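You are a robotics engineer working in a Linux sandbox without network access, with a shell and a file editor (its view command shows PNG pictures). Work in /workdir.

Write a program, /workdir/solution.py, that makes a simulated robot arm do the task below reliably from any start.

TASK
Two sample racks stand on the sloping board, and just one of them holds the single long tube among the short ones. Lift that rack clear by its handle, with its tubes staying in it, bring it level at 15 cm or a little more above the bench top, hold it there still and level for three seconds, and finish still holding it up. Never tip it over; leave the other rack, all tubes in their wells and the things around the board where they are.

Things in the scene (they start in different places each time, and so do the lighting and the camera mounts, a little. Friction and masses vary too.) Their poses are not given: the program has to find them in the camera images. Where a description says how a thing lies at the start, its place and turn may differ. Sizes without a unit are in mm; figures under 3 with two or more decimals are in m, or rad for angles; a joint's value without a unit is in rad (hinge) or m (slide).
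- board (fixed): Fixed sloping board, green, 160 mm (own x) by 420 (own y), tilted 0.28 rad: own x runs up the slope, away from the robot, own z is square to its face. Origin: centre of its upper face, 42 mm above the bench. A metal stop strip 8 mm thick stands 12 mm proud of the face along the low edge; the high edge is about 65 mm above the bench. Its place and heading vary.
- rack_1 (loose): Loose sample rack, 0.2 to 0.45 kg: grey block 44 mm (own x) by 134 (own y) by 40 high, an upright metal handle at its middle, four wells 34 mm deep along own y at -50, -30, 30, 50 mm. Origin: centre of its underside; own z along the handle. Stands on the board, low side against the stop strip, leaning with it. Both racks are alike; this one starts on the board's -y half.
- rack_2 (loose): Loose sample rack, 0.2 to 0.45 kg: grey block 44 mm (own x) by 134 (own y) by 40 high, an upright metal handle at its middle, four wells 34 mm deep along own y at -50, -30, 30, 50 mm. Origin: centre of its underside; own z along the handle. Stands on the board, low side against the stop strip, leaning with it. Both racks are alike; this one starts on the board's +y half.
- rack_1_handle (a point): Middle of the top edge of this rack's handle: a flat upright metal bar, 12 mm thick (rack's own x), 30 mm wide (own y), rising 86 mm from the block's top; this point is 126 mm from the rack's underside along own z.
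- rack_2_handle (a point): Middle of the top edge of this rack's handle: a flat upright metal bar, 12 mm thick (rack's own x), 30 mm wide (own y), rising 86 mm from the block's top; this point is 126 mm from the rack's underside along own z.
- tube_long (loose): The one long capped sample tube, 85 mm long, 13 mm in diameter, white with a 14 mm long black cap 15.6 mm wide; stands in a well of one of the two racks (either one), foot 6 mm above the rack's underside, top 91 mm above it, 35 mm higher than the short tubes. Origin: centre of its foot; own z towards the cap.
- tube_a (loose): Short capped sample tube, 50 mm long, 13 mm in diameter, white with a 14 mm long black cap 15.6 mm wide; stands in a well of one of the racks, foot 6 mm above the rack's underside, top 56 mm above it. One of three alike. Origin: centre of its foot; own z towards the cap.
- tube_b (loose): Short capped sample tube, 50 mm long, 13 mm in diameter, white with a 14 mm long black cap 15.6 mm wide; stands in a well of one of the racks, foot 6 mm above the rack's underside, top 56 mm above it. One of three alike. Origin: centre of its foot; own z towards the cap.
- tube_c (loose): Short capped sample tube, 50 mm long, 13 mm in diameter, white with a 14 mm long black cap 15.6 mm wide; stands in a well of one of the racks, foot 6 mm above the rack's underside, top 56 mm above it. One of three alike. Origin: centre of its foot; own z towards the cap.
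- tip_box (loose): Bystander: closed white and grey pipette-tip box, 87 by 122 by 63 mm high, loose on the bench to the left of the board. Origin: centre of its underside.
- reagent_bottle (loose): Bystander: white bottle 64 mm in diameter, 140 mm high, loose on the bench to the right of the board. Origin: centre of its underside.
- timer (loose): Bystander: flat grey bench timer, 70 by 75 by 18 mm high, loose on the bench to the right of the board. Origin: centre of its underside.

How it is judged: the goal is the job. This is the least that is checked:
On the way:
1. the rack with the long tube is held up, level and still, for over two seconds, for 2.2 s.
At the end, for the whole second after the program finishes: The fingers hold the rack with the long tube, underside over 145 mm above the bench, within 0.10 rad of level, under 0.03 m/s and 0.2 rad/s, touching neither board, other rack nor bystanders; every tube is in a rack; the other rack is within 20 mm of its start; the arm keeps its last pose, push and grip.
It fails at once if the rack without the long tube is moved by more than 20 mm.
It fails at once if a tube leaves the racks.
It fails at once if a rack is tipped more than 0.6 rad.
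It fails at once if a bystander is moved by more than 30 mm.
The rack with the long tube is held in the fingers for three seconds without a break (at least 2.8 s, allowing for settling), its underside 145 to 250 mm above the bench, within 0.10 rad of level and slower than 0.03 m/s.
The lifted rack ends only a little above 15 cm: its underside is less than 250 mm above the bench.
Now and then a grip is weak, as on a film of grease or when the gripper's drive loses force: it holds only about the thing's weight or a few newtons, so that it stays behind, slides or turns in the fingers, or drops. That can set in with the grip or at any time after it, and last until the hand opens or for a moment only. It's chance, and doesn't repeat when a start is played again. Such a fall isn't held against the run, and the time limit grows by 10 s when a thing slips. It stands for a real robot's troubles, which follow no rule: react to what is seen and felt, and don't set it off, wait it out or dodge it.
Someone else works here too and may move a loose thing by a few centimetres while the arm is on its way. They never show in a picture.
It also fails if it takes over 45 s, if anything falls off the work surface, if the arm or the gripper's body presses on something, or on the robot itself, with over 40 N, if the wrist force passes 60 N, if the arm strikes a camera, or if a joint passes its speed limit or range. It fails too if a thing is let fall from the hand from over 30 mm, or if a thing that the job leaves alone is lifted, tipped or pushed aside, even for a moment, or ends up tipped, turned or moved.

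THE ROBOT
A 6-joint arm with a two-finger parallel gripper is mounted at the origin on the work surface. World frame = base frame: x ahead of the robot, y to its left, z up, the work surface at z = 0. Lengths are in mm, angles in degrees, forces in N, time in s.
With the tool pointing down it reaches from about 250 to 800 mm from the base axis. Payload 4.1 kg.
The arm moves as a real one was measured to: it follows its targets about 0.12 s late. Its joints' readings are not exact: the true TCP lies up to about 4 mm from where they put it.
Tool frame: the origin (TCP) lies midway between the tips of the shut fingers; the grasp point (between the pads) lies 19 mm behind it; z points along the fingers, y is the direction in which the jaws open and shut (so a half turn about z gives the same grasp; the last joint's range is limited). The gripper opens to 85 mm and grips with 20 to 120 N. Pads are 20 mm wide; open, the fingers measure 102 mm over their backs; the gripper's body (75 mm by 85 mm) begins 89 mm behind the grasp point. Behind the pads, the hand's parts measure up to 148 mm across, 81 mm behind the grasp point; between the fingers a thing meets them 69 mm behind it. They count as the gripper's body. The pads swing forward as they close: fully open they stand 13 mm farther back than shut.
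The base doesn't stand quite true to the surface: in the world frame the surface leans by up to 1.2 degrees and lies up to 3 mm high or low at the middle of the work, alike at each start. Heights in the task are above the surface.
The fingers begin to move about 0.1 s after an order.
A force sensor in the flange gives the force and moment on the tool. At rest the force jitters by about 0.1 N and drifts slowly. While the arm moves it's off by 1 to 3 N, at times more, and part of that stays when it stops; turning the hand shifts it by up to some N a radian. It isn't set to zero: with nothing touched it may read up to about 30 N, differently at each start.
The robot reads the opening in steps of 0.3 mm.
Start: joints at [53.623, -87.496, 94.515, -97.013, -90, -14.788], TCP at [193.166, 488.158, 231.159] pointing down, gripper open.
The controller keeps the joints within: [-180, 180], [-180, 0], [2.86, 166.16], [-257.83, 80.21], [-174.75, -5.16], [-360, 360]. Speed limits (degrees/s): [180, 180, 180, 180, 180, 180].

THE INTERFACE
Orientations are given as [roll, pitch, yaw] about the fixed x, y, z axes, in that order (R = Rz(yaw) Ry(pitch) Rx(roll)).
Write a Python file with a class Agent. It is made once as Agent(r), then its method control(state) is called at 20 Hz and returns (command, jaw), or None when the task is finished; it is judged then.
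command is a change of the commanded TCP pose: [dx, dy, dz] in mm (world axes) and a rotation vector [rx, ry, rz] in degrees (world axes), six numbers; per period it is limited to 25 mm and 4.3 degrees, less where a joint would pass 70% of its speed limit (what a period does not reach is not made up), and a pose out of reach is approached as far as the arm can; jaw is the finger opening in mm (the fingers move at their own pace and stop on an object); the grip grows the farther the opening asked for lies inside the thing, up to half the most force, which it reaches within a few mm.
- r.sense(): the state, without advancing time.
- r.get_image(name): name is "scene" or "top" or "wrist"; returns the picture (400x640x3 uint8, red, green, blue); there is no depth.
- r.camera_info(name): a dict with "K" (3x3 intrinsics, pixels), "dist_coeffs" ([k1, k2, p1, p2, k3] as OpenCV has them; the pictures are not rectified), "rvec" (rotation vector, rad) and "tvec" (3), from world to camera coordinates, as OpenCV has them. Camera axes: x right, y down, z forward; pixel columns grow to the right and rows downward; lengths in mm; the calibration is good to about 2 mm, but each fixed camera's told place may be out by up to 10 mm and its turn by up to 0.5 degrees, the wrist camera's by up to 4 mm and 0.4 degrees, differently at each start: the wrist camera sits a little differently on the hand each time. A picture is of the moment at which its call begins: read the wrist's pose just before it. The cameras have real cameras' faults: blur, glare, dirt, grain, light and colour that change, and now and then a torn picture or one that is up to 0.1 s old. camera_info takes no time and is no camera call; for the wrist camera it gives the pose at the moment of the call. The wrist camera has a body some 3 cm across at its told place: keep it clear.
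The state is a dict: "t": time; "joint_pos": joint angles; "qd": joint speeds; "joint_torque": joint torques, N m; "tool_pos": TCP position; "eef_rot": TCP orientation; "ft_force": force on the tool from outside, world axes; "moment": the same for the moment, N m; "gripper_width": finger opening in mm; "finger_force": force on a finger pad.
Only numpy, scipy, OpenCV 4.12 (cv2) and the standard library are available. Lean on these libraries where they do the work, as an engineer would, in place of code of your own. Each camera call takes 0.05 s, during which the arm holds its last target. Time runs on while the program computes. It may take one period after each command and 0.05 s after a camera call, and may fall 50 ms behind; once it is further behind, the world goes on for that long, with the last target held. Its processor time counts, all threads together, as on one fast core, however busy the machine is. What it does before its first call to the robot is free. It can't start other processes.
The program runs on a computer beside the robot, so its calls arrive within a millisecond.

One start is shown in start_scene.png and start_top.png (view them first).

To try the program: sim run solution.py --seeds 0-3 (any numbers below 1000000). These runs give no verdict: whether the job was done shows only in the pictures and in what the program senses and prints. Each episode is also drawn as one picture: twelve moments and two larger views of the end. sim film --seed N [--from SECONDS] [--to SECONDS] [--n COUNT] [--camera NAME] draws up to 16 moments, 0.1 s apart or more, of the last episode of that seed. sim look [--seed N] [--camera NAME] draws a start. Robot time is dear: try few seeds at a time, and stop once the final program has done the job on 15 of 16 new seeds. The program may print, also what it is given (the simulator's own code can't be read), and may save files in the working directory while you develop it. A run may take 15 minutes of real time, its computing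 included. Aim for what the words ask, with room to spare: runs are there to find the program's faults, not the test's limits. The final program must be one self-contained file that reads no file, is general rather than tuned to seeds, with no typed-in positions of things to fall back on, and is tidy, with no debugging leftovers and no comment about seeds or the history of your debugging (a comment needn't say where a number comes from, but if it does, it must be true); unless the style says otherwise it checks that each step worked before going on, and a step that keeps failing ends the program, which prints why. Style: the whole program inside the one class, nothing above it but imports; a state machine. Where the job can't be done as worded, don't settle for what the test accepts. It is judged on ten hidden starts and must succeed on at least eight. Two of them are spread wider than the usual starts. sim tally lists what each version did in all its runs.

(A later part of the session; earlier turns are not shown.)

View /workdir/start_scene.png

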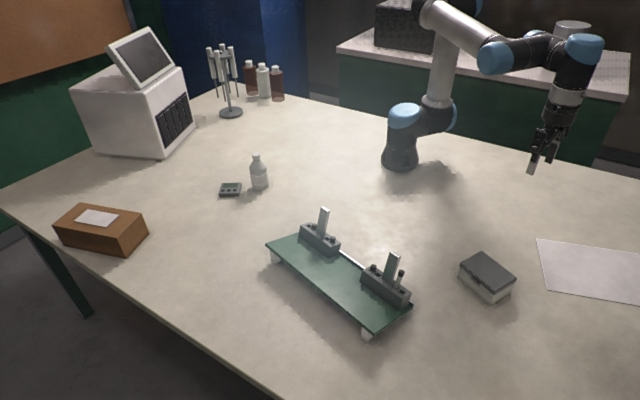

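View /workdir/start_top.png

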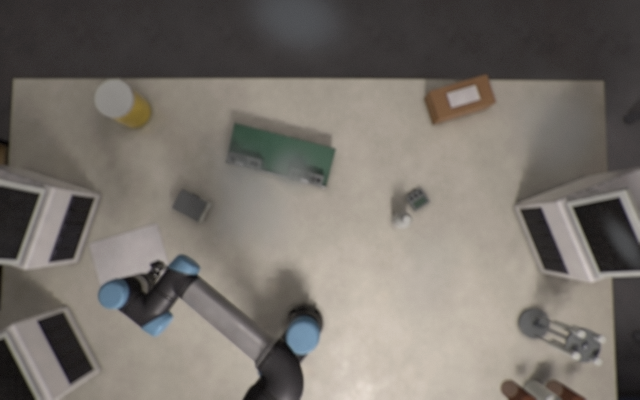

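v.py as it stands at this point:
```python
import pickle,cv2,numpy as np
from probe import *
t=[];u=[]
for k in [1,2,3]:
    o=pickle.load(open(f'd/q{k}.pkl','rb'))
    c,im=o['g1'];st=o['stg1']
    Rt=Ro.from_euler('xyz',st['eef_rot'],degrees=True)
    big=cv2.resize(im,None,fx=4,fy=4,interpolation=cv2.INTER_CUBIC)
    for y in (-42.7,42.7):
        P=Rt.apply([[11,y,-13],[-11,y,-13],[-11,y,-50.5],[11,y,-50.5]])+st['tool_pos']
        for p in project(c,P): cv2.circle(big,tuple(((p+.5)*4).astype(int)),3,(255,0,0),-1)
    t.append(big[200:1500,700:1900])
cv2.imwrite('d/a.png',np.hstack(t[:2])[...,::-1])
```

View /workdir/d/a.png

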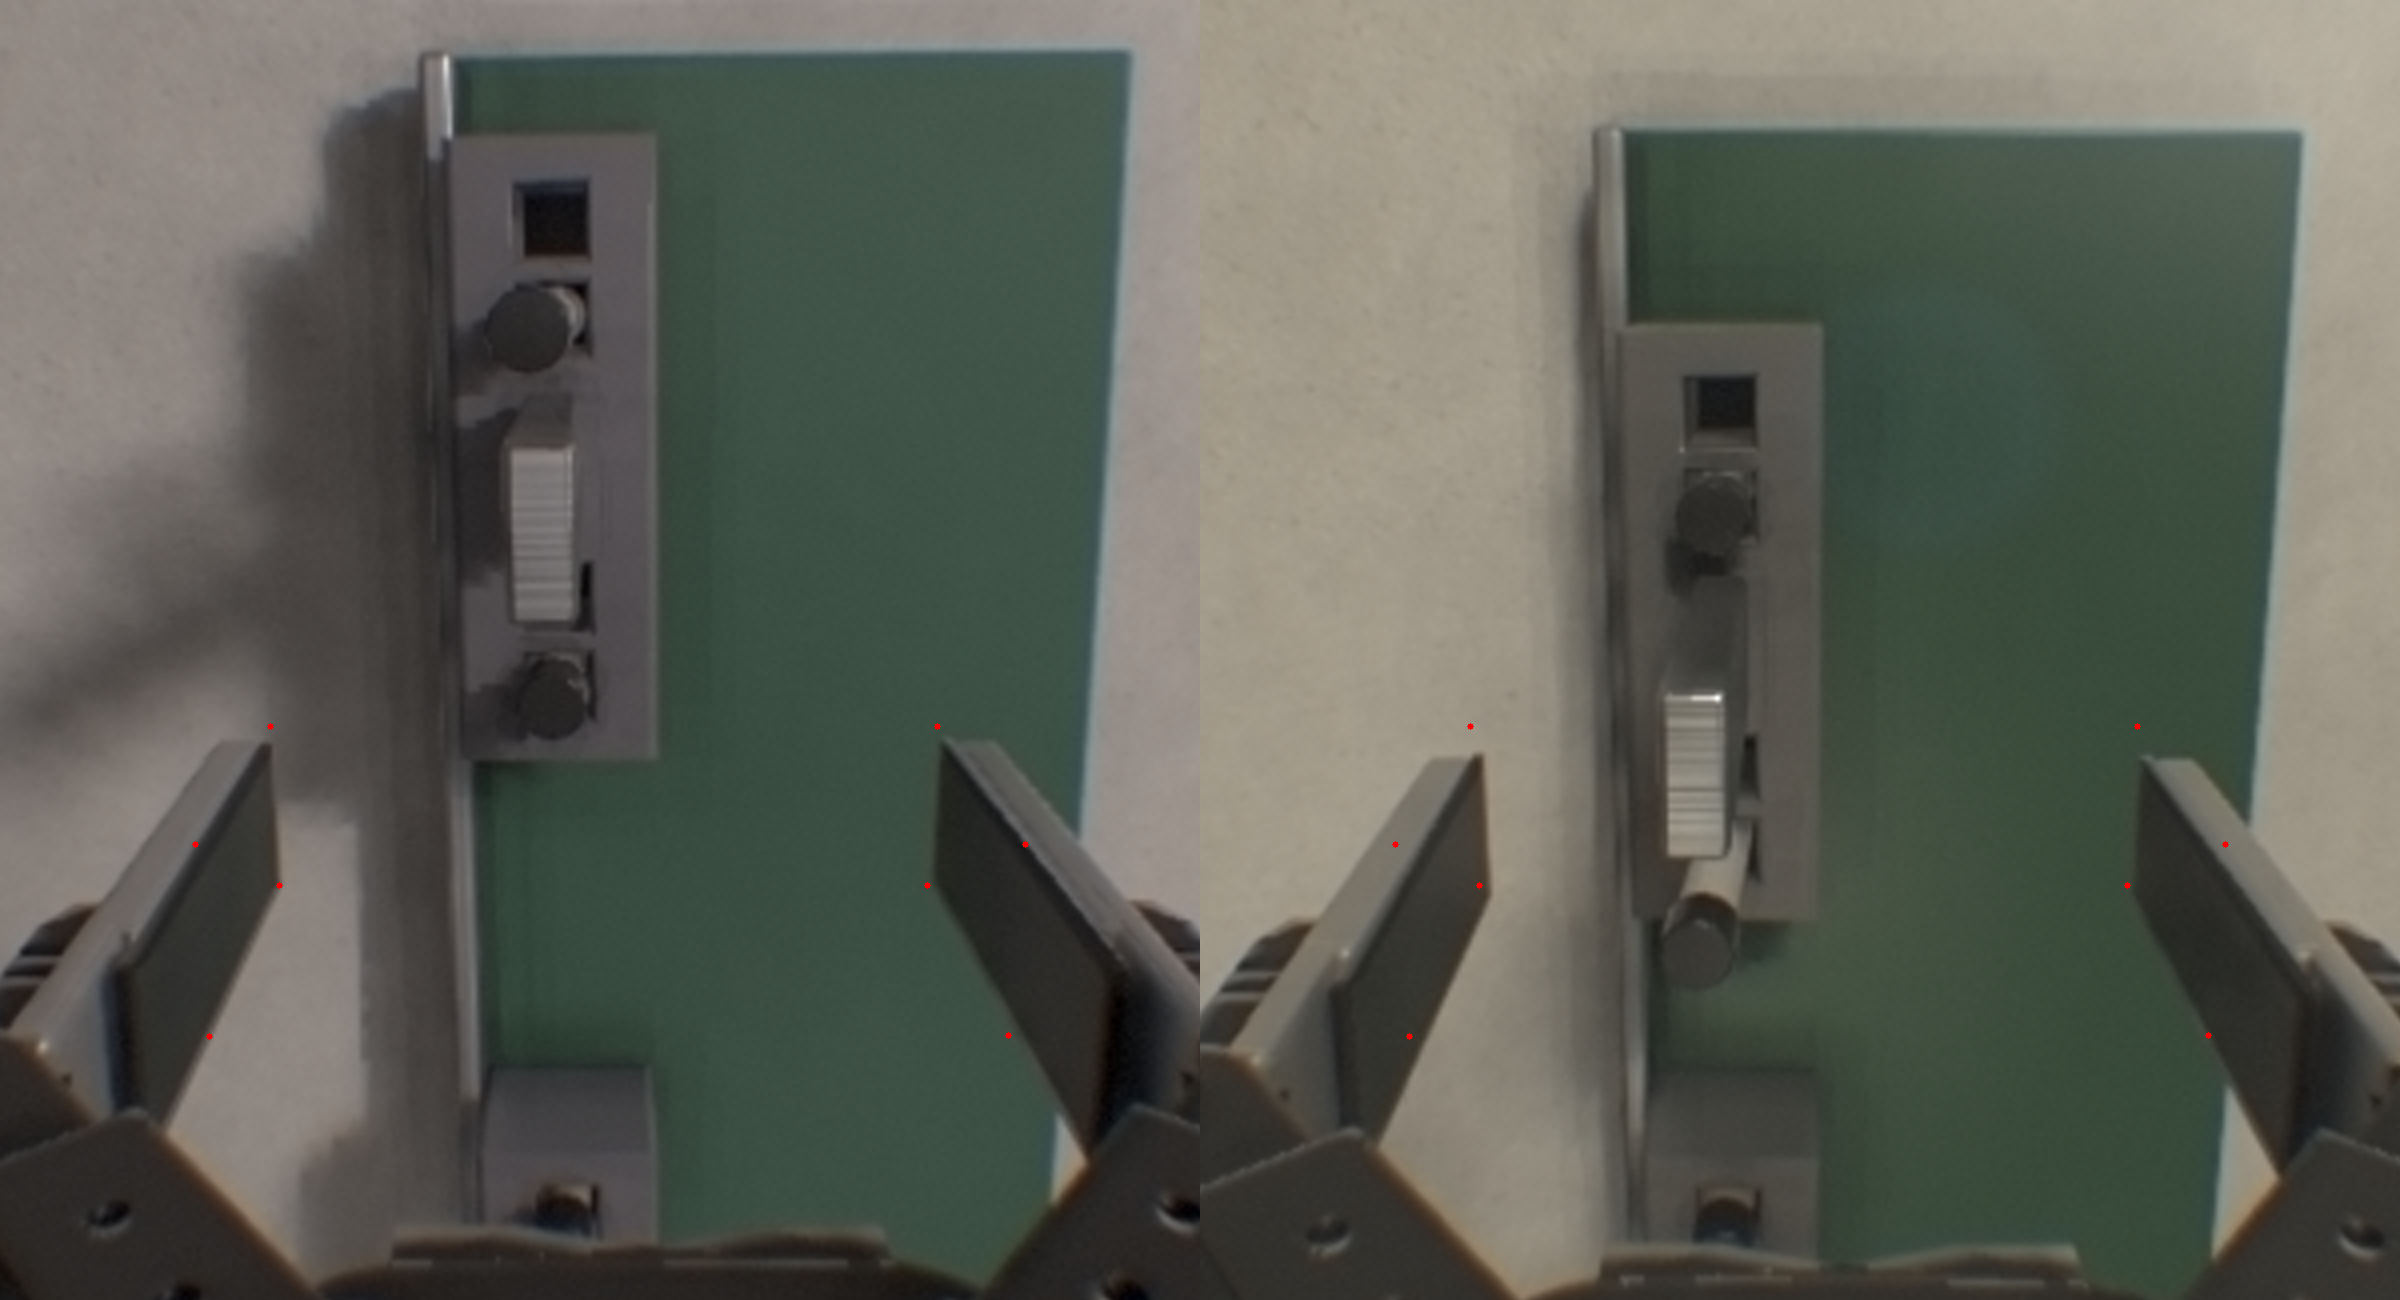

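```bash
cd /workdir; cat > solution.py <<'E'
import itertools
from types import SimpleNamespace

import cv2
import numpy as np
from scipy.optimize import least_squares
from scipy.spatial.transform import Rotation


class Agent:
    """Lifts the rack with the long tube off the sloping board and holds it level.

    A state machine: each state is a generator that yields one command per period and
    returns the next state. Poses are 4x4 matrices; lengths are in mm, angles in rad.
    Things are located by fitting the edges of their known shapes to wrist pictures.
    """

    PERIOD = 0.05
    SLOPE = 0.28
    BOARD_HEIGHT = 42.0
    BLOCK = ((-22, -67, 0), (22, 67, 40))
    HANDLE = ((-6, -15, 40), (6, 15, 126))
    WELLS = (-50, -30, 30, 50)
    SEAT_X = -58.0          # board x of a rack that stands against the stop strip
    OPEN, SHUT = 85.0, 0.0
    HOVER_Z = 150.0         # TCP above the rack's underside while aiming
    GRIP_Z = 76.0           # TCP above the rack's underside while gripping
    HOLD_HEIGHT = 165.0     # rack's underside above the bench
    HOLD_TIME = 3.4
    MAX_FORCE = 15.0
    MAX_TRIES = 4
    MIN_FIT = 0.4
    # Survey viewpoints: TCP relative to the board's centre, and the hand's pitch.
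    VIEWPOINTS = (((-45, 0, 190), 0.27), ((-45, 60, 180), 0.30), ((-45, -60, 180), 0.30))

    def __init__(self, r):
        cv2.setNumThreads(1)
        self.r = r
        self.now = None
        self.target = None
        self.jaw = self.OPEN
        self.failures = {}
        self.mount = np.eye(4)      # correction of the wrist camera's told pose
        self.board = None
        self.rack = None            # the chosen rack where it stands
        self.gripped = None         # that rack in the tool frame, as first gripped
        self.held = None            # that rack in the tool frame, as last seen
        self.down = self.pose(turn=(np.pi, 0, 0))
        self.board_model = self.edge_model(
            self.outline((-80, -210), (80, 210), 0)[1:] + self.outline((-88, -210), (-80, 210), 12),
            [], 10)
        self.rack_model = self.edge_model(
            self.box_edges(*self.BLOCK) + self.box_edges(*self.HANDLE),
            [self.BLOCK, self.HANDLE], 5)
        self.machine = self.run()

    def control(self, state):
        self.now = state
        if self.target is None:
            self.target = self.tool()
        return next(self.machine, None)

    def run(self):
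        state = self.find_board
        while state is not None:
            state = yield from state()

    def retry(self, why, state):
        """Counts a failure; gives the state to go on with, or None if it keeps failing."""
        self.failures[why] = self.failures.get(why, 0) + 1
        if self.failures[why] >= self.MAX_TRIES:
            print(f"{self.now['t']:.1f} s: giving up: {why}")
            return None
        print(f"{self.now['t']:.1f} s: {why}; trying again")
        return state

    # ---------------------------------------------------------------- states

    def find_board(self):
        """Places the board roughly, with the fixed cameras."""
        self.board, score = self.green_rectangle([self.picture(n, 3) for n in ("top", "scene")])
        yield from self.wait(0.05)
        if score < 0.2:
            return self.retry("the board is not seen", self.find_board)
        return self.survey

    def survey(self):
        """Looks at both racks from the high side, and picks the one with the long tube."""
        place, pitch = self.VIEWPOINTS[self.failures.get("the survey is unclear", 0) % 3]
        yield from self.move(self.levelled(self.board) @ self.pose(place, (0, pitch, 0)) @ self.down)
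        yield from self.settle()
        view = self.wrist_view(3)
        self.calibrate(view)
        board, quality = self.locate_board(view)
        if quality > self.MIN_FIT:
            self.board = board
            racks = self.locate_racks(view)
            scores = [self.long_tube_score(view, rack) for rack in racks]
            if len(racks) == 2 and max(scores) > 0.3 and abs(scores[0] - scores[1]) > 0.2:
                self.rack = racks[int(np.argmax(scores))]
                return self.aim
        return self.retry("the survey is unclear", self.survey)

    def aim(self):
        """Hovers in line with the handle and measures the rack from close by."""
        yield from self.move(self.hand_on(self.rack, self.HOVER_Z))
        yield from self.settle()
        rack, quality = self.relocate_rack(self.wrist_view(3))
        if quality < self.MIN_FIT:
            return self.retry("the rack is not where it was", self.survey)
        shift, turn = self.gap(self.rack, rack)
        self.rack = rack
        if shift > 10 or turn > 0.1:
            return self.retry("the rack has moved", self.aim)
        return self.descend

    def descend(self):
        """Lowers the open fingers around the handle and checks that it is still there."""
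        free = self.now["ft_force"]
        arrived = yield from self.move(self.hand_on(self.rack, self.GRIP_Z), speed=100,
                                       stop=lambda: self.pressing(free))
        if not arrived:
            return self.retry("the fingers met something", self.withdraw)
        yield from self.settle()
        rack, quality = self.relocate_rack(self.wrist_view(3))
        shift, turn = self.gap(self.rack, rack)
        if quality < self.MIN_FIT or shift > 5 or turn > 0.06:
            return self.retry("the handle is not between the fingers", self.withdraw)
        self.rack = rack
        yield from self.move(self.hand_on(rack, self.GRIP_Z))
        return self.grip

    def grip(self):
        """Closes gently on the handle's flat faces."""
        self.jaw = 24.0
        yield from self.wait(0.6)
        for self.jaw in np.linspace(22, 8, 8):
            yield from self.wait(0.05)
        self.jaw = self.SHUT
        yield from self.wait(0.4)
        if not 9 < self.now["gripper_width"] < 15:
            return self.retry("the fingers missed the handle", self.withdraw)
        self.held = np.linalg.inv(self.tool()) @ self.rack
        for _ in range(3):
            self.track()
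        self.gripped = self.held
        return self.lift

    def lift(self):
        """Draws the rack clear of the stop strip, then raises and levels it."""
        clear = self.rack @ self.pose((4, 0, 30))
        raised = self.levelled(self.rack)
        raised[2, 3] = self.board[2, 3] - self.BOARD_HEIGHT + self.HOLD_HEIGHT
        raised = raised @ self.pose((20, 0, 0))
        for rack, speed in ((clear, 50), (raised, 130)):
            arrived = yield from self.move(rack @ np.linalg.inv(self.gripped), speed=speed,
                                           spin=0.4, stop=self.slipping)
            if not arrived:
                return self.set_down
        yield from self.settle()
        return self.hold

    def hold(self):
        """Keeps still, and watches that the rack does too."""
        start = self.now["t"]
        while self.now["t"] - start < self.HOLD_TIME:
            if self.slipping():
                return self.set_down
            yield from self.wait(0.05)
        rack = self.tool() @ self.held
        height = rack[2, 3] - self.board[2, 3] + self.BOARD_HEIGHT
        print(f"{self.now['t']:.1f} s: done: the rack is {height:.0f} mm above the bench, "
              f"{np.arccos(rack[2, 2]):.3f} rad from level")
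        return None

    def set_down(self):
        yield from self.wait(1)
        print("slip")
        return None

    def withdraw(self):
        """Opens the hand and backs off along the fingers."""
        self.jaw = self.OPEN
        yield from self.wait(0.7)
        yield from self.move(self.target @ self.pose((0, 0, self.GRIP_Z - self.HOVER_Z)))
        return self.aim

    # ---------------------------------------------------------------- motion

    def step(self, pose):
        """The command that takes the commanded pose to `pose`."""
        shift = pose[:3, 3] - self.target[:3, 3]
        turn = Rotation.from_matrix(pose[:3, :3] @ self.target[:3, :3].T).as_rotvec(degrees=True)
        self.target = pose
        return np.r_[shift, turn], float(self.jaw)

    def wait(self, seconds):
        for _ in range(round(seconds / self.PERIOD)):
            yield self.step(self.target)

    def move(self, goal, speed=280, spin=0.9, stop=None):
        """A smooth straight move at a mean speed; False if `stop` cut it short."""
        start = self.target
        shift, turn = self.gap(start, goal)
        count = int(max(shift / speed, turn / spin, 0.2) / self.PERIOD) + 1
        for u in np.arange(1, count + 1) / count:
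            if stop is not None and stop():
                return False
            yield self.step(self.blend(start, goal, u * u * (3 - 2 * u)))
        return True

    def settle(self):
        yield from self.wait(0.35)

    def pressing(self, free):
        return np.linalg.norm(self.now["ft_force"] - free) > self.MAX_FORCE

    def tool(self):
        turn = Rotation.from_euler("xyz", self.now["eef_rot"], degrees=True)
        return self.pose(self.now["tool_pos"], turn.as_rotvec())

    def hand_on(self, rack, height):
        """The tool pose in line with the handle, jaws across its thickness."""
        return rack @ self.pose((0, 0, height), (0, 0, np.pi / 2)) @ self.down

    # ---------------------------------------------------------------- finding things

    def green_rectangle(self, pictures):
        """Matches the board's shape to a plan of greenness; gives its pose and score."""
        xs, ys = np.arange(250, 1000, 6.0), np.arange(-550, 550, 6.0)
        plan = np.dstack([*np.meshgrid(xs, ys), np.full((len(ys), len(xs)), self.BOARD_HEIGHT)])
        green = 0
        for view in pictures:
            colour = self.sample(view.log, self.project(view, plan))
            excess = colour @ np.float32([-0.7, 1, -0.3])
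            green = green + np.clip((excess - np.median(excess)) / 0.2, 0, 1) / len(pictures)
        u, v = np.meshgrid(*[np.arange(-45, 46) * 6.0] * 2)
        best = (None, -np.inf)
        for heading in np.radians(np.arange(-80, 81, 2.5)):
            x = abs(u * np.cos(heading) + v * np.sin(heading))
            y = abs(v * np.cos(heading) - u * np.sin(heading))
            inside = (x < 77) & (y < 210)
            rim = (x < 107) & (y < 240) & ~inside
            kernel = np.float32(inside / inside.sum() - rim / rim.sum())
            _, score, _, (i, j) = cv2.minMaxLoc(cv2.filter2D(green, -1, kernel))
            if score > best[1]:
                flat = self.pose((xs[i], ys[j], self.BOARD_HEIGHT), (0, 0, heading))
                best = (flat @ self.pose(turn=(0, -self.SLOPE, 0)), score)
        return best

    def calibrate(self, view):
        """Corrects the wrist camera's place on the hand from where it sees the open pads."""
        inner = self.now["gripper_width"] / 2
        edges = []
        for side in (-1, 1):
            y, back = side * inner, side * (inner + 6.5)
            corners = [(-10, y, -60), (-10, y, -13), (10, y, -13), (10, back, -13), (10, back, -60)]
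            edges += itertools.pairwise(corners)
        model = self.edge_model(edges, [], 3)
        bare = SimpleNamespace(**{**vars(view), "free": np.ones_like(view.free)})
        span = np.arange(-7, 7.1, 1)
        tool = self.tool()
        seen = self.search(bare, model, tool, self.grid(span, span, [0]))[0]
        seen, quality = self.refine(bare, model, seen, (4, 4, 2, 1e-4, 1e-4, 1e-4), 3)
        if quality > self.MIN_FIT:
            corrected = view.camera @ seen @ np.linalg.inv(tool)
            self.mount = corrected @ np.linalg.inv(view.camera) @ self.mount
            view.camera = corrected

    def locate_board(self, view):
        span = np.arange(-36, 37, 3)
        offsets = self.grid(span, span, np.arange(-0.1, 0.101, 0.02))
        level = self.levelled(self.board)
        tilt = np.linalg.inv(level) @ self.board
        board = self.search(view, self.board_model, self.board, np.linalg.inv(tilt) @ offsets @ tilt)[0]
        return self.refine(view, self.board_model, board, (20, 20, 10, 0.01, 0.01, 0.1), 8)

    def locate_racks(self, view):
        """The racks that are seen on the board: at most two."""
        offsets = self.grid(np.arange(-3, 60, 3), np.arange(-180, 181, 3), np.arange(-0.2, 0.21, 0.1))
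        seat = self.board @ self.pose((self.SEAT_X, 0, 0))
        ranked = self.search(view, self.rack_model, seat, offsets)
        apart = np.linalg.norm(ranked[:, :3, 3] - ranked[0, :3, 3], axis=1) > 120
        fits = [self.fit_rack(view, rack) for rack in (ranked[0], ranked[apart][0])]
        return [rack for rack, quality in fits if quality > self.MIN_FIT]

    def relocate_rack(self, view):
        """Finds the chosen rack again, within a few centimetres of where it was."""
        offsets = self.grid(np.arange(-42, 43, 3), np.arange(-60, 61, 3), np.arange(-0.36, 0.37, 0.06))
        return self.fit_rack(view, self.search(view, self.rack_model, self.rack, offsets)[0])

    def fit_rack(self, view, rack):
        return self.refine(view, self.rack_model, rack, (10, 10, 3, 0.005, 0.01, 0.1), 5)

    def long_tube_score(self, view, rack):
        """How plainly a black cap on a white stem shows above any well, at the long tube's height."""
        leans = np.array([(x, y, 0) for x in range(-8, 5, 2) for y in range(-6, 7, 2)])
        cap = [(0, y, z) for y in (-4, 0, 4) for z in (83, 87, 91)]
        stem = [(0, y, z) for y in (-2, 2) for z in (56, 60, 64)]
        around = [(0, y, z) for y in (-13, 13) for z in (84, 90)] + [(0, y, 108) for y in (-4, 4)]
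        grey = view.log.mean(axis=2)

        def shade(points, well):
            points = np.array(points, float)
            points = points + (0, well, 0) + leans[:, None] * (points[:, 2:] - 20) / 70
            return self.sample(grey, self.project(view, self.apply(rack, points)))

        scores = []
        for well in self.WELLS:
            bright = np.minimum(shade(stem, well).mean(axis=1), np.median(shade(around, well), axis=1))
            scores.append((bright - np.percentile(shade(cap, well), 80, axis=1)).max())
        return max(scores)

    def track(self):
        """Updates the rack's pose in the hand; gives the quality of the fit."""
        self.now = self.r.sense()
        tool = self.tool()
        rack, quality = self.refine(self.wrist_view(1), self.rack_model, tool @ self.held,
                                    (1, 5, 5, 0.05, 0.005, 0.005), 5)
        self.held = np.linalg.inv(tool) @ rack
        return quality

    def slipping(self):
        self.track()
        return False

    # ---------------------------------------------------------------- pictures and edge fitting

    def picture(self, name, count):
        """A rectified log-colour picture; the median of several removes torn and stale ones."""
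        info = self.r.camera_info(name)
        frames = [self.r.get_image(name) for _ in range(count)]
        image = frames[0] if count == 1 else np.sort(frames, axis=0)[count // 2]
        image = cv2.undistort(image, info["K"], info["dist_coeffs"])
        return SimpleNamespace(K=info["K"], camera=self.pose(info["tvec"], info["rvec"]),
                               log=cv2.log(cv2.GaussianBlur(np.float32(image), (0, 0), 0.8) + 10))

    def wrist_view(self, count):
        """A wrist picture with its colour structure tensor and a mask of what the hand leaves free."""
        self.now = self.r.sense()
        view = self.picture("wrist", count)
        view.camera = self.mount @ view.camera
        gx, gy = (cv2.Sobel(view.log, -1, *order, scale=1 / 8) for order in ((1, 0), (0, 1)))
        mean = np.full((1, 3), 1 / 3)
        view.tensor = cv2.merge([cv2.transform(p, mean) for p in (gx * gx, gx * gy, gy * gy)])
        view.free = np.zeros(view.log.shape[:2], np.uint8)
        view.free[4:-4, 4:-4] = 1
        half = self.now["gripper_width"] / 2
        tip = 3 - 13 * (half / 42.5) ** 2
        parts = [((-38, -45, -140), (38, 45, -106))]
        for side in (-1, 1):
            parts += [((-13, side * (half - 2), -85), (13, side * (half + 10), tip)),
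                      ((-22, side * (half - 8), -120), (22, side * (half + 45), tip - 62))]
        for low, high in parts:
            corners = np.array(list(itertools.product(*zip(low, high))), float)
            pixels = self.project(view, self.apply(self.tool(), corners))
            cv2.fillConvexPoly(view.free, cv2.convexHull(np.int32(pixels)), 0)
        return view

    def visible(self, view, model, pose):
        """The model's edge points, with their directions, that its own boxes do not hide."""
        rays = np.linalg.inv(view.camera @ pose)[:3, 3] - model.points
        rays[rays == 0] = 1e-9
        shown = np.ones(len(rays), bool)
        for low, high in model.boxes:
            a = (np.add(low, 0.05) - model.points) / rays
            b = (np.add(high, -0.05) - model.points) / rays
            shown &= np.maximum(np.minimum(a, b).max(axis=1), 0) > np.maximum(a, b).min(axis=1)
        return model.points[shown], model.directions[shown]

    def edge_pixels(self, view, points, directions, pose):
        """Where edge points fall in the picture, and the edges' unit normals there."""
        pixels = self.project(view, self.apply(pose, points))
        along = self.project(view, self.apply(pose, points + directions)) - pixels
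        along /= np.linalg.norm(along, axis=-1, keepdims=True) + 1e-9
        return pixels, np.stack([-along[..., 1], along[..., 0]], axis=-1)

    def edge_strength(self, tensor, pixels, normals):
        """Contrast across the edge less contrast along it."""
        xx, xy, yy = np.moveaxis(self.sample(tensor, pixels), -1, 0)
        nx, ny = normals[..., 0], normals[..., 1]
        across = xx * nx * nx + 2 * xy * nx * ny + yy * ny * ny
        return np.maximum(np.sqrt(abs(across)) - np.sqrt(abs(xx + yy - across)), 0)

    def search(self, view, model, pose, offsets):
        """The poses `pose @ offsets`, those whose edges match the picture best first."""
        points, directions = (np.float32(a[::2]) for a in self.visible(view, model, pose))
        tensor = cv2.GaussianBlur(view.tensor, (0, 0), 1.2)
        poses = pose @ offsets
        scores = []
        for batch in np.array_split(np.float32(poses), len(poses) // 500 + 1):
            pixels, normals = self.edge_pixels(view, points, directions, batch)
            strength = self.edge_strength(tensor, pixels, normals)
            free = self.sample(view.free, pixels) > 0
            scores.append(np.where(free, strength / (strength + 0.02), 0.2).mean(axis=1))
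        return poses[np.argsort(-np.concatenate(scores))]

    def refine(self, view, model, start, sigma, reach):
        """Pulls the model's edges on to the picture's, from up to `reach` pixels away.

        `sigma` is the doubt in the start's six coordinates. Gives the pose and the share of
        edge points that found an edge.
        """
        points, directions = self.visible(view, model, start)
        x = np.zeros(6)

        def moved(x):
            change = x * sigma
            return start @ self.pose(change[:3], change[3:])

        for span in (reach, reach / 2, 2):
            pixels, normals = self.edge_pixels(view, points, directions, moved(x))
            steps = np.linspace(-span, span, 21)
            lines = pixels[:, None] + steps[:, None] * normals[:, None]
            strength = self.edge_strength(view.tensor, lines, normals[:, None])
            peak = (strength * np.exp(-0.5 * (steps / span) ** 2)).argmax(axis=1)
            rows = np.arange(len(peak))
            free = self.sample(view.free, lines).all(axis=1)
            use = free & (strength[rows, peak] > 0.012) & (peak > 0) & (peak < len(steps) - 1)
            if use.sum() < 12:
                return start, 0.0
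            found = lines[rows, peak][use]

            def residuals(x):
                error = self.project(view, self.apply(moved(x), points[use])) - found
                error = (error * normals[use]).sum(axis=1)
                return np.r_[np.sign(error) * np.sqrt(np.log1p(error ** 2)), 2 * x]

            fit = least_squares(residuals, x, method="lm", max_nfev=40, ftol=1e-3)
            x = fit.x
        return moved(x), (abs(fit.fun[:-6]) < 1).sum() / free.sum()

    # ---------------------------------------------------------------- geometry

    @staticmethod
    def pose(shift=(0, 0, 0), turn=(0, 0, 0)):
        matrix = np.eye(4)
        matrix[:3, :3] = cv2.Rodrigues(np.array(turn, float))[0]
        matrix[:3, 3] = shift
        return matrix

    def grid(self, xs, ys, yaws):
        """Every combination of a shift in the plane and a turn about z."""
        poses = np.repeat([self.pose(turn=(0, 0, yaw)) for yaw in yaws], len(xs) * len(ys), axis=0)
        poses[:, :2, 3] = np.tile(list(itertools.product(xs, ys)), (len(yaws), 1))
        return poses

    def levelled(self, pose):
        """The pose with the same origin and heading, and z upright."""
        return self.pose(pose[:3, 3], (0, 0, np.arctan2(-pose[0, 1], pose[1, 1])))

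    def blend(self, a, b, share):
        turn = Rotation.from_matrix(a[:3, :3].T @ b[:3, :3]).as_rotvec()
        return a @ self.pose(share * a[:3, :3].T @ (b[:3, 3] - a[:3, 3]), share * turn)

    @staticmethod
    def gap(a, b):
        """The distance and the angle between two poses."""
        return (np.linalg.norm(a[:3, 3] - b[:3, 3]),
                Rotation.from_matrix(a[:3, :3].T @ b[:3, :3]).magnitude())

    @staticmethod
    def apply(pose, points):
        return points @ np.swapaxes(pose[..., :3, :3], -1, -2) + pose[..., None, :3, 3]

    def project(self, view, points):
        rays = self.apply((view.K @ view.camera[:3]).astype(points.dtype), points)
        return rays[..., :2] / rays[..., 2:]

    @staticmethod
    def sample(image, pixels):
        return cv2.remap(image, np.float32(pixels), None, cv2.INTER_LINEAR,
                         borderMode=cv2.BORDER_REPLICATE)

    @staticmethod
    def outline(low, high, z):
        """The four sides of a flat rectangle, the one at low x first."""
        (x0, y0), (x1, y1) = low, high
        return list(itertools.pairwise([(x0, y0, z), (x0, y1, z), (x1, y1, z), (x1, y0, z), (x0, y0, z)]))

    @staticmethod
    def box_edges(low, high):
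        corners = itertools.product(*zip(low, high))
        return [(a, b) for a, b in itertools.combinations(corners, 2) if np.not_equal(a, b).sum() == 1]

    @staticmethod
    def edge_model(edges, boxes, spacing):
        """Points spread along edges, their directions, and the boxes that may hide them."""
        points, directions = [], []
        for a, b in np.array(edges, float):
            length = np.linalg.norm(b - a)
            count = max(round(length / spacing), 2)
            points += [a + (b - a) * (i + 0.5) / count for i in range(count)]
            directions += [(b - a) / length] * count
        return SimpleNamespace(points=np.array(points), directions=np.array(directions), boxes=boxes)
E
cat > hook.py <<'E'

import pickle, os, time
Base=Agent
class Rec:
    def __init__(s,r,log): s.r=r;s.log=log
    def sense(s): return s.r.sense()
    def camera_info(s,n):
        i=s.r.camera_info(n);s.last=(s.r.sense(),i);return i
    def get_image(s,n):
        im=s.r.get_image(n);s.log.append((n,s.stage(),*s.last,im));return im
class Agent(Base):
    def __init__(s,r):
        s.log=[];s.tr=[];s.name='';rec=Rec(r,s.log);rec.stage=lambda:s.name
        Base.__init__(s,rec);np.set_printoptions(precision=2,suppress=True,linewidth=200)
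    def run(s):
        state=s.find_board
        while state is not None:
            s.name=state.__name__;print(f"{s.now['t']:.2f}",s.name,s.now['ft_force'],s.now['gripper_width'],round(s.now['finger_force'],1))
            state=yield from state()
            if s.name in('set_down','withdraw'): s.dump()
        s.dump()
    def dump(s):
        if not hasattr(s,'id'):
            s.id=f"{s.log[0][2]['ft_force'][0]:.2f}";print('id',s.id)
        pickle.dump(dict(log=s.log,tr=s.tr,board=s.board,rack=s.rack,mount=s.mount),open(f'/workdir/d/r{s.id}.pkl','wb'))
    def refine(s,view,model,start,sigma,reach):
        T,q=Base.refine(s,view,model,start,sigma,reach)
        if s.name in('survey','aim','descend'): print('   fit',T[:3,3],Rotation.from_matrix(T[:3,:3]).as_euler('xyz',degrees=True),round(q,2))
        return T,q
    def long_tube_score(s,v,r):
        x=Base.long_tube_score(s,v,r);print('   tube',round(x,2));return x
    def track(s):
        q=Base.track(s);s.tr.append((s.now,s.name,s.held,q));return q
E
cat > off.py <<'E'
import pickle,cv2,numpy as np,time
from solution import *
np.set_printoptions(precision=2,suppress=True,linewidth=200)
class Fake:
    def set(s,st,info,ims): s.st,s.info,s.ims,s.i=st,info,ims,0
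    def sense(s): return s.st
    def camera_info(s,n): return s.info
    def get_image(s,n): s.i+=1;return s.ims[s.i%len(s.ims)]
def canvas(v,z=2):
    im=np.clip(np.exp(v.log)-10,0,255);im=np.clip(im*140/np.median(im),0,255);im[v.free==0]*=(1,.7,.7)
    return cv2.resize(np.uint8(im),None,fx=z,fy=z,interpolation=cv2.INTER_CUBIC)
def draw(a,im,v,m,T,z=2):
    for p in a.project(v,a.apply(T,a.visible(v,m,T)[0])): cv2.circle(im,tuple(np.int32((p+.5)*z)),1,(255,255,0),-1)
def desc(T): return np.r_[T[:3,3],Rotation.from_matrix(T[:3,:3]).as_euler('xyz',degrees=True)]
if __name__=='__main__':
  out=[]
  for k in range(6):
    o=pickle.load(open(f'd/q{k}.pkl','rb'));f=Fake();a=Agent(f)
    P=[]
    for n in('top','scene'): f.set(None,o[n][0],[o[n][1]]);P.append(a.picture(n,1))
    a.board,s=a.green_rectangle(P);print(k,desc(a.board),s)
    t=time.process_time()
    f.set(o['st1'],o['s1'][0],[o['s1'][1]]);v=a.wrist_view(1);a.calibrate(v);print(' mount',a.mount[:3,3])
    a.board,q=a.locate_board(v);print(' board',desc(a.board),q)
    R=a.locate_racks(v);im=canvas(v);draw(a,im,v,a.board_model,a.board)
    for r in R: print(' rack',desc(np.linalg.inv(a.board)@r),a.fit_rack(v,r)[1],a.long_tube_score(v,r));draw(a,im,v,a.rack_model,r)
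    print(' t',time.process_time()-t);t=time.process_time()
    a.rack=max(R,key=lambda r:r[1,3])
    f.set(o['stg1'],o['g1'][0],[o['g1'][1]]);v=a.wrist_view(1);r,q=a.relocate_rack(v);print(' aim',desc(np.linalg.inv(a.rack)@r),q,time.process_time()-t)
    i2=canvas(v);draw(a,i2,v,a.rack_model,r)
    out.append(np.hstack([im[80:680,160:1140],i2[80:680,460:860]]))
  cv2.imwrite('d/a.png',np.hstack([np.vstack(out[:3]),np.vstack(out[3:])])[...,::-1])
E
python3 off.py
```

View /workdir/d/a.png

```text
0 [664.   128.    42.     0.   -16.04   5.  ] 0.7031309604644775
 mount [-2.26  2.09 -0.96]
 board [657.84 124.22  42.7   -0.14 -16.56   8.42] 0.6305732484076433
 rack [-56.3  113.24  -0.04   0.09   0.04   0.1 ] 0.8299319727891157 0.31720448
 rack [ -54.55 -114.1     1.19    0.      0.08    0.22] 0.7320261437908496 0.7494364
 t 0.369717901
 aim [ 2.61 -0.71 -0.13 -0.01  0.48 -0.04] 0.7888198757763976 0.17507026699999995
1 [622.   -22.    42.     0.   -16.04  15.  ] 0.6444072723388672
 mount [ 0.36  0.14 -2.29]
 board [617.5  -16.8   43.74  -0.35 -16.2   16.65] 0.6751592356687898
 rack [-54.91 122.01   1.04   0.08   0.21   0.12] 0.8695652173913043 0.9728565
 rack [ -54.72 -112.82    1.36   -0.07   -0.09    0.91] 0.8266666666666667 -0.0006980896
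 t 0.3926565470000001
 aim [ 1.93 -1.27  1.03  0.04 -0.55 -0.03] 0.7142857142857143 0.19785908400000007
2 [598.    38.    42.     0.   -16.04  -7.5 ] 0.6669148206710815
 mount [ 0.8  2.6 -0.1]
 board [580.1   34.81  42.33   0.29 -16.54  -7.86] 0.6554054054054054
 rack [-55.   -97.27   1.28   0.01  -0.15  -0.68] 0.8920863309352518 -0.39620447
 rack [-55.33 100.5   -0.95   0.02  -0.2   -0.23] 0.851063829787234 0.66217136
 t 0.3480148380000001
 aim [ 2.98  0.54 -2.07 -0.02 -0.08 -0.02] 0.7449664429530202 0.21296581099999967
3 [ 604.   -100.     42.      0.    -16.04  -20.  ] 0.6227045059204102
 mount [ 1.71  2.08 -0.54]
 board [600.74 -90.19  44.94   0.55 -16.44 -18.29] 0.5328947368421053
 rack [-54.35 -89.27   1.37  -0.03   0.18  -0.01] 0.8774193548387097 -0.31056213
 rack [-54.7  112.4    0.29   0.04   0.03  -0.06] 0.8028169014084507 0.6024051
 t 0.3768613420000002
 aim [ 0.76 -1.1   0.05 -0.02  0.27 -0.14] 0.8156028368794326 0.19666917100000036
4 [652.    68.    42.     0.   -16.04 -27.5 ] 0.6710162162780762
 mount [ 0.19 -1.14  0.67]
 board [653.46  70.22  41.94   0.02 -16.58 -24.42] 0.6481481481481481
 rack [ -55.77 -116.1     0.64   -0.08   -0.1    -0.18] 0.8536585365853658 0.48217535
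 rack [-55.59 129.59  -0.14   0.03   0.14  -0.15] 0.7878787878787878 0.33049345
 t 0.3206969240000008
 aim [ 3.17 -1.76  0.66  0.04 -0.07 -0.  ] 0.8976377952755905 0.12518078
5 [592.   134.    42.     0.   -16.04 -15.  ] 0.6998903751373291
 mount [ 1.19 -3.3  -1.01]
 board [583.63 142.52  41.58  -0.29 -16.65 -13.26] 0.5283018867924528
 rack [-54.31  86.02   1.55   0.14  -0.22   0.3 ] 0.7450980392156863 -0.12985039
 rack [ -54.77 -117.29    0.5     0.      0.21    0.15] 0.8486842105263158 0.9080441
 t 0.26936517199999965
 aim [ 2.31 38.61  0.67  0.    0.8  -1.67] 0.7536231884057971 0.19009046499999993
```

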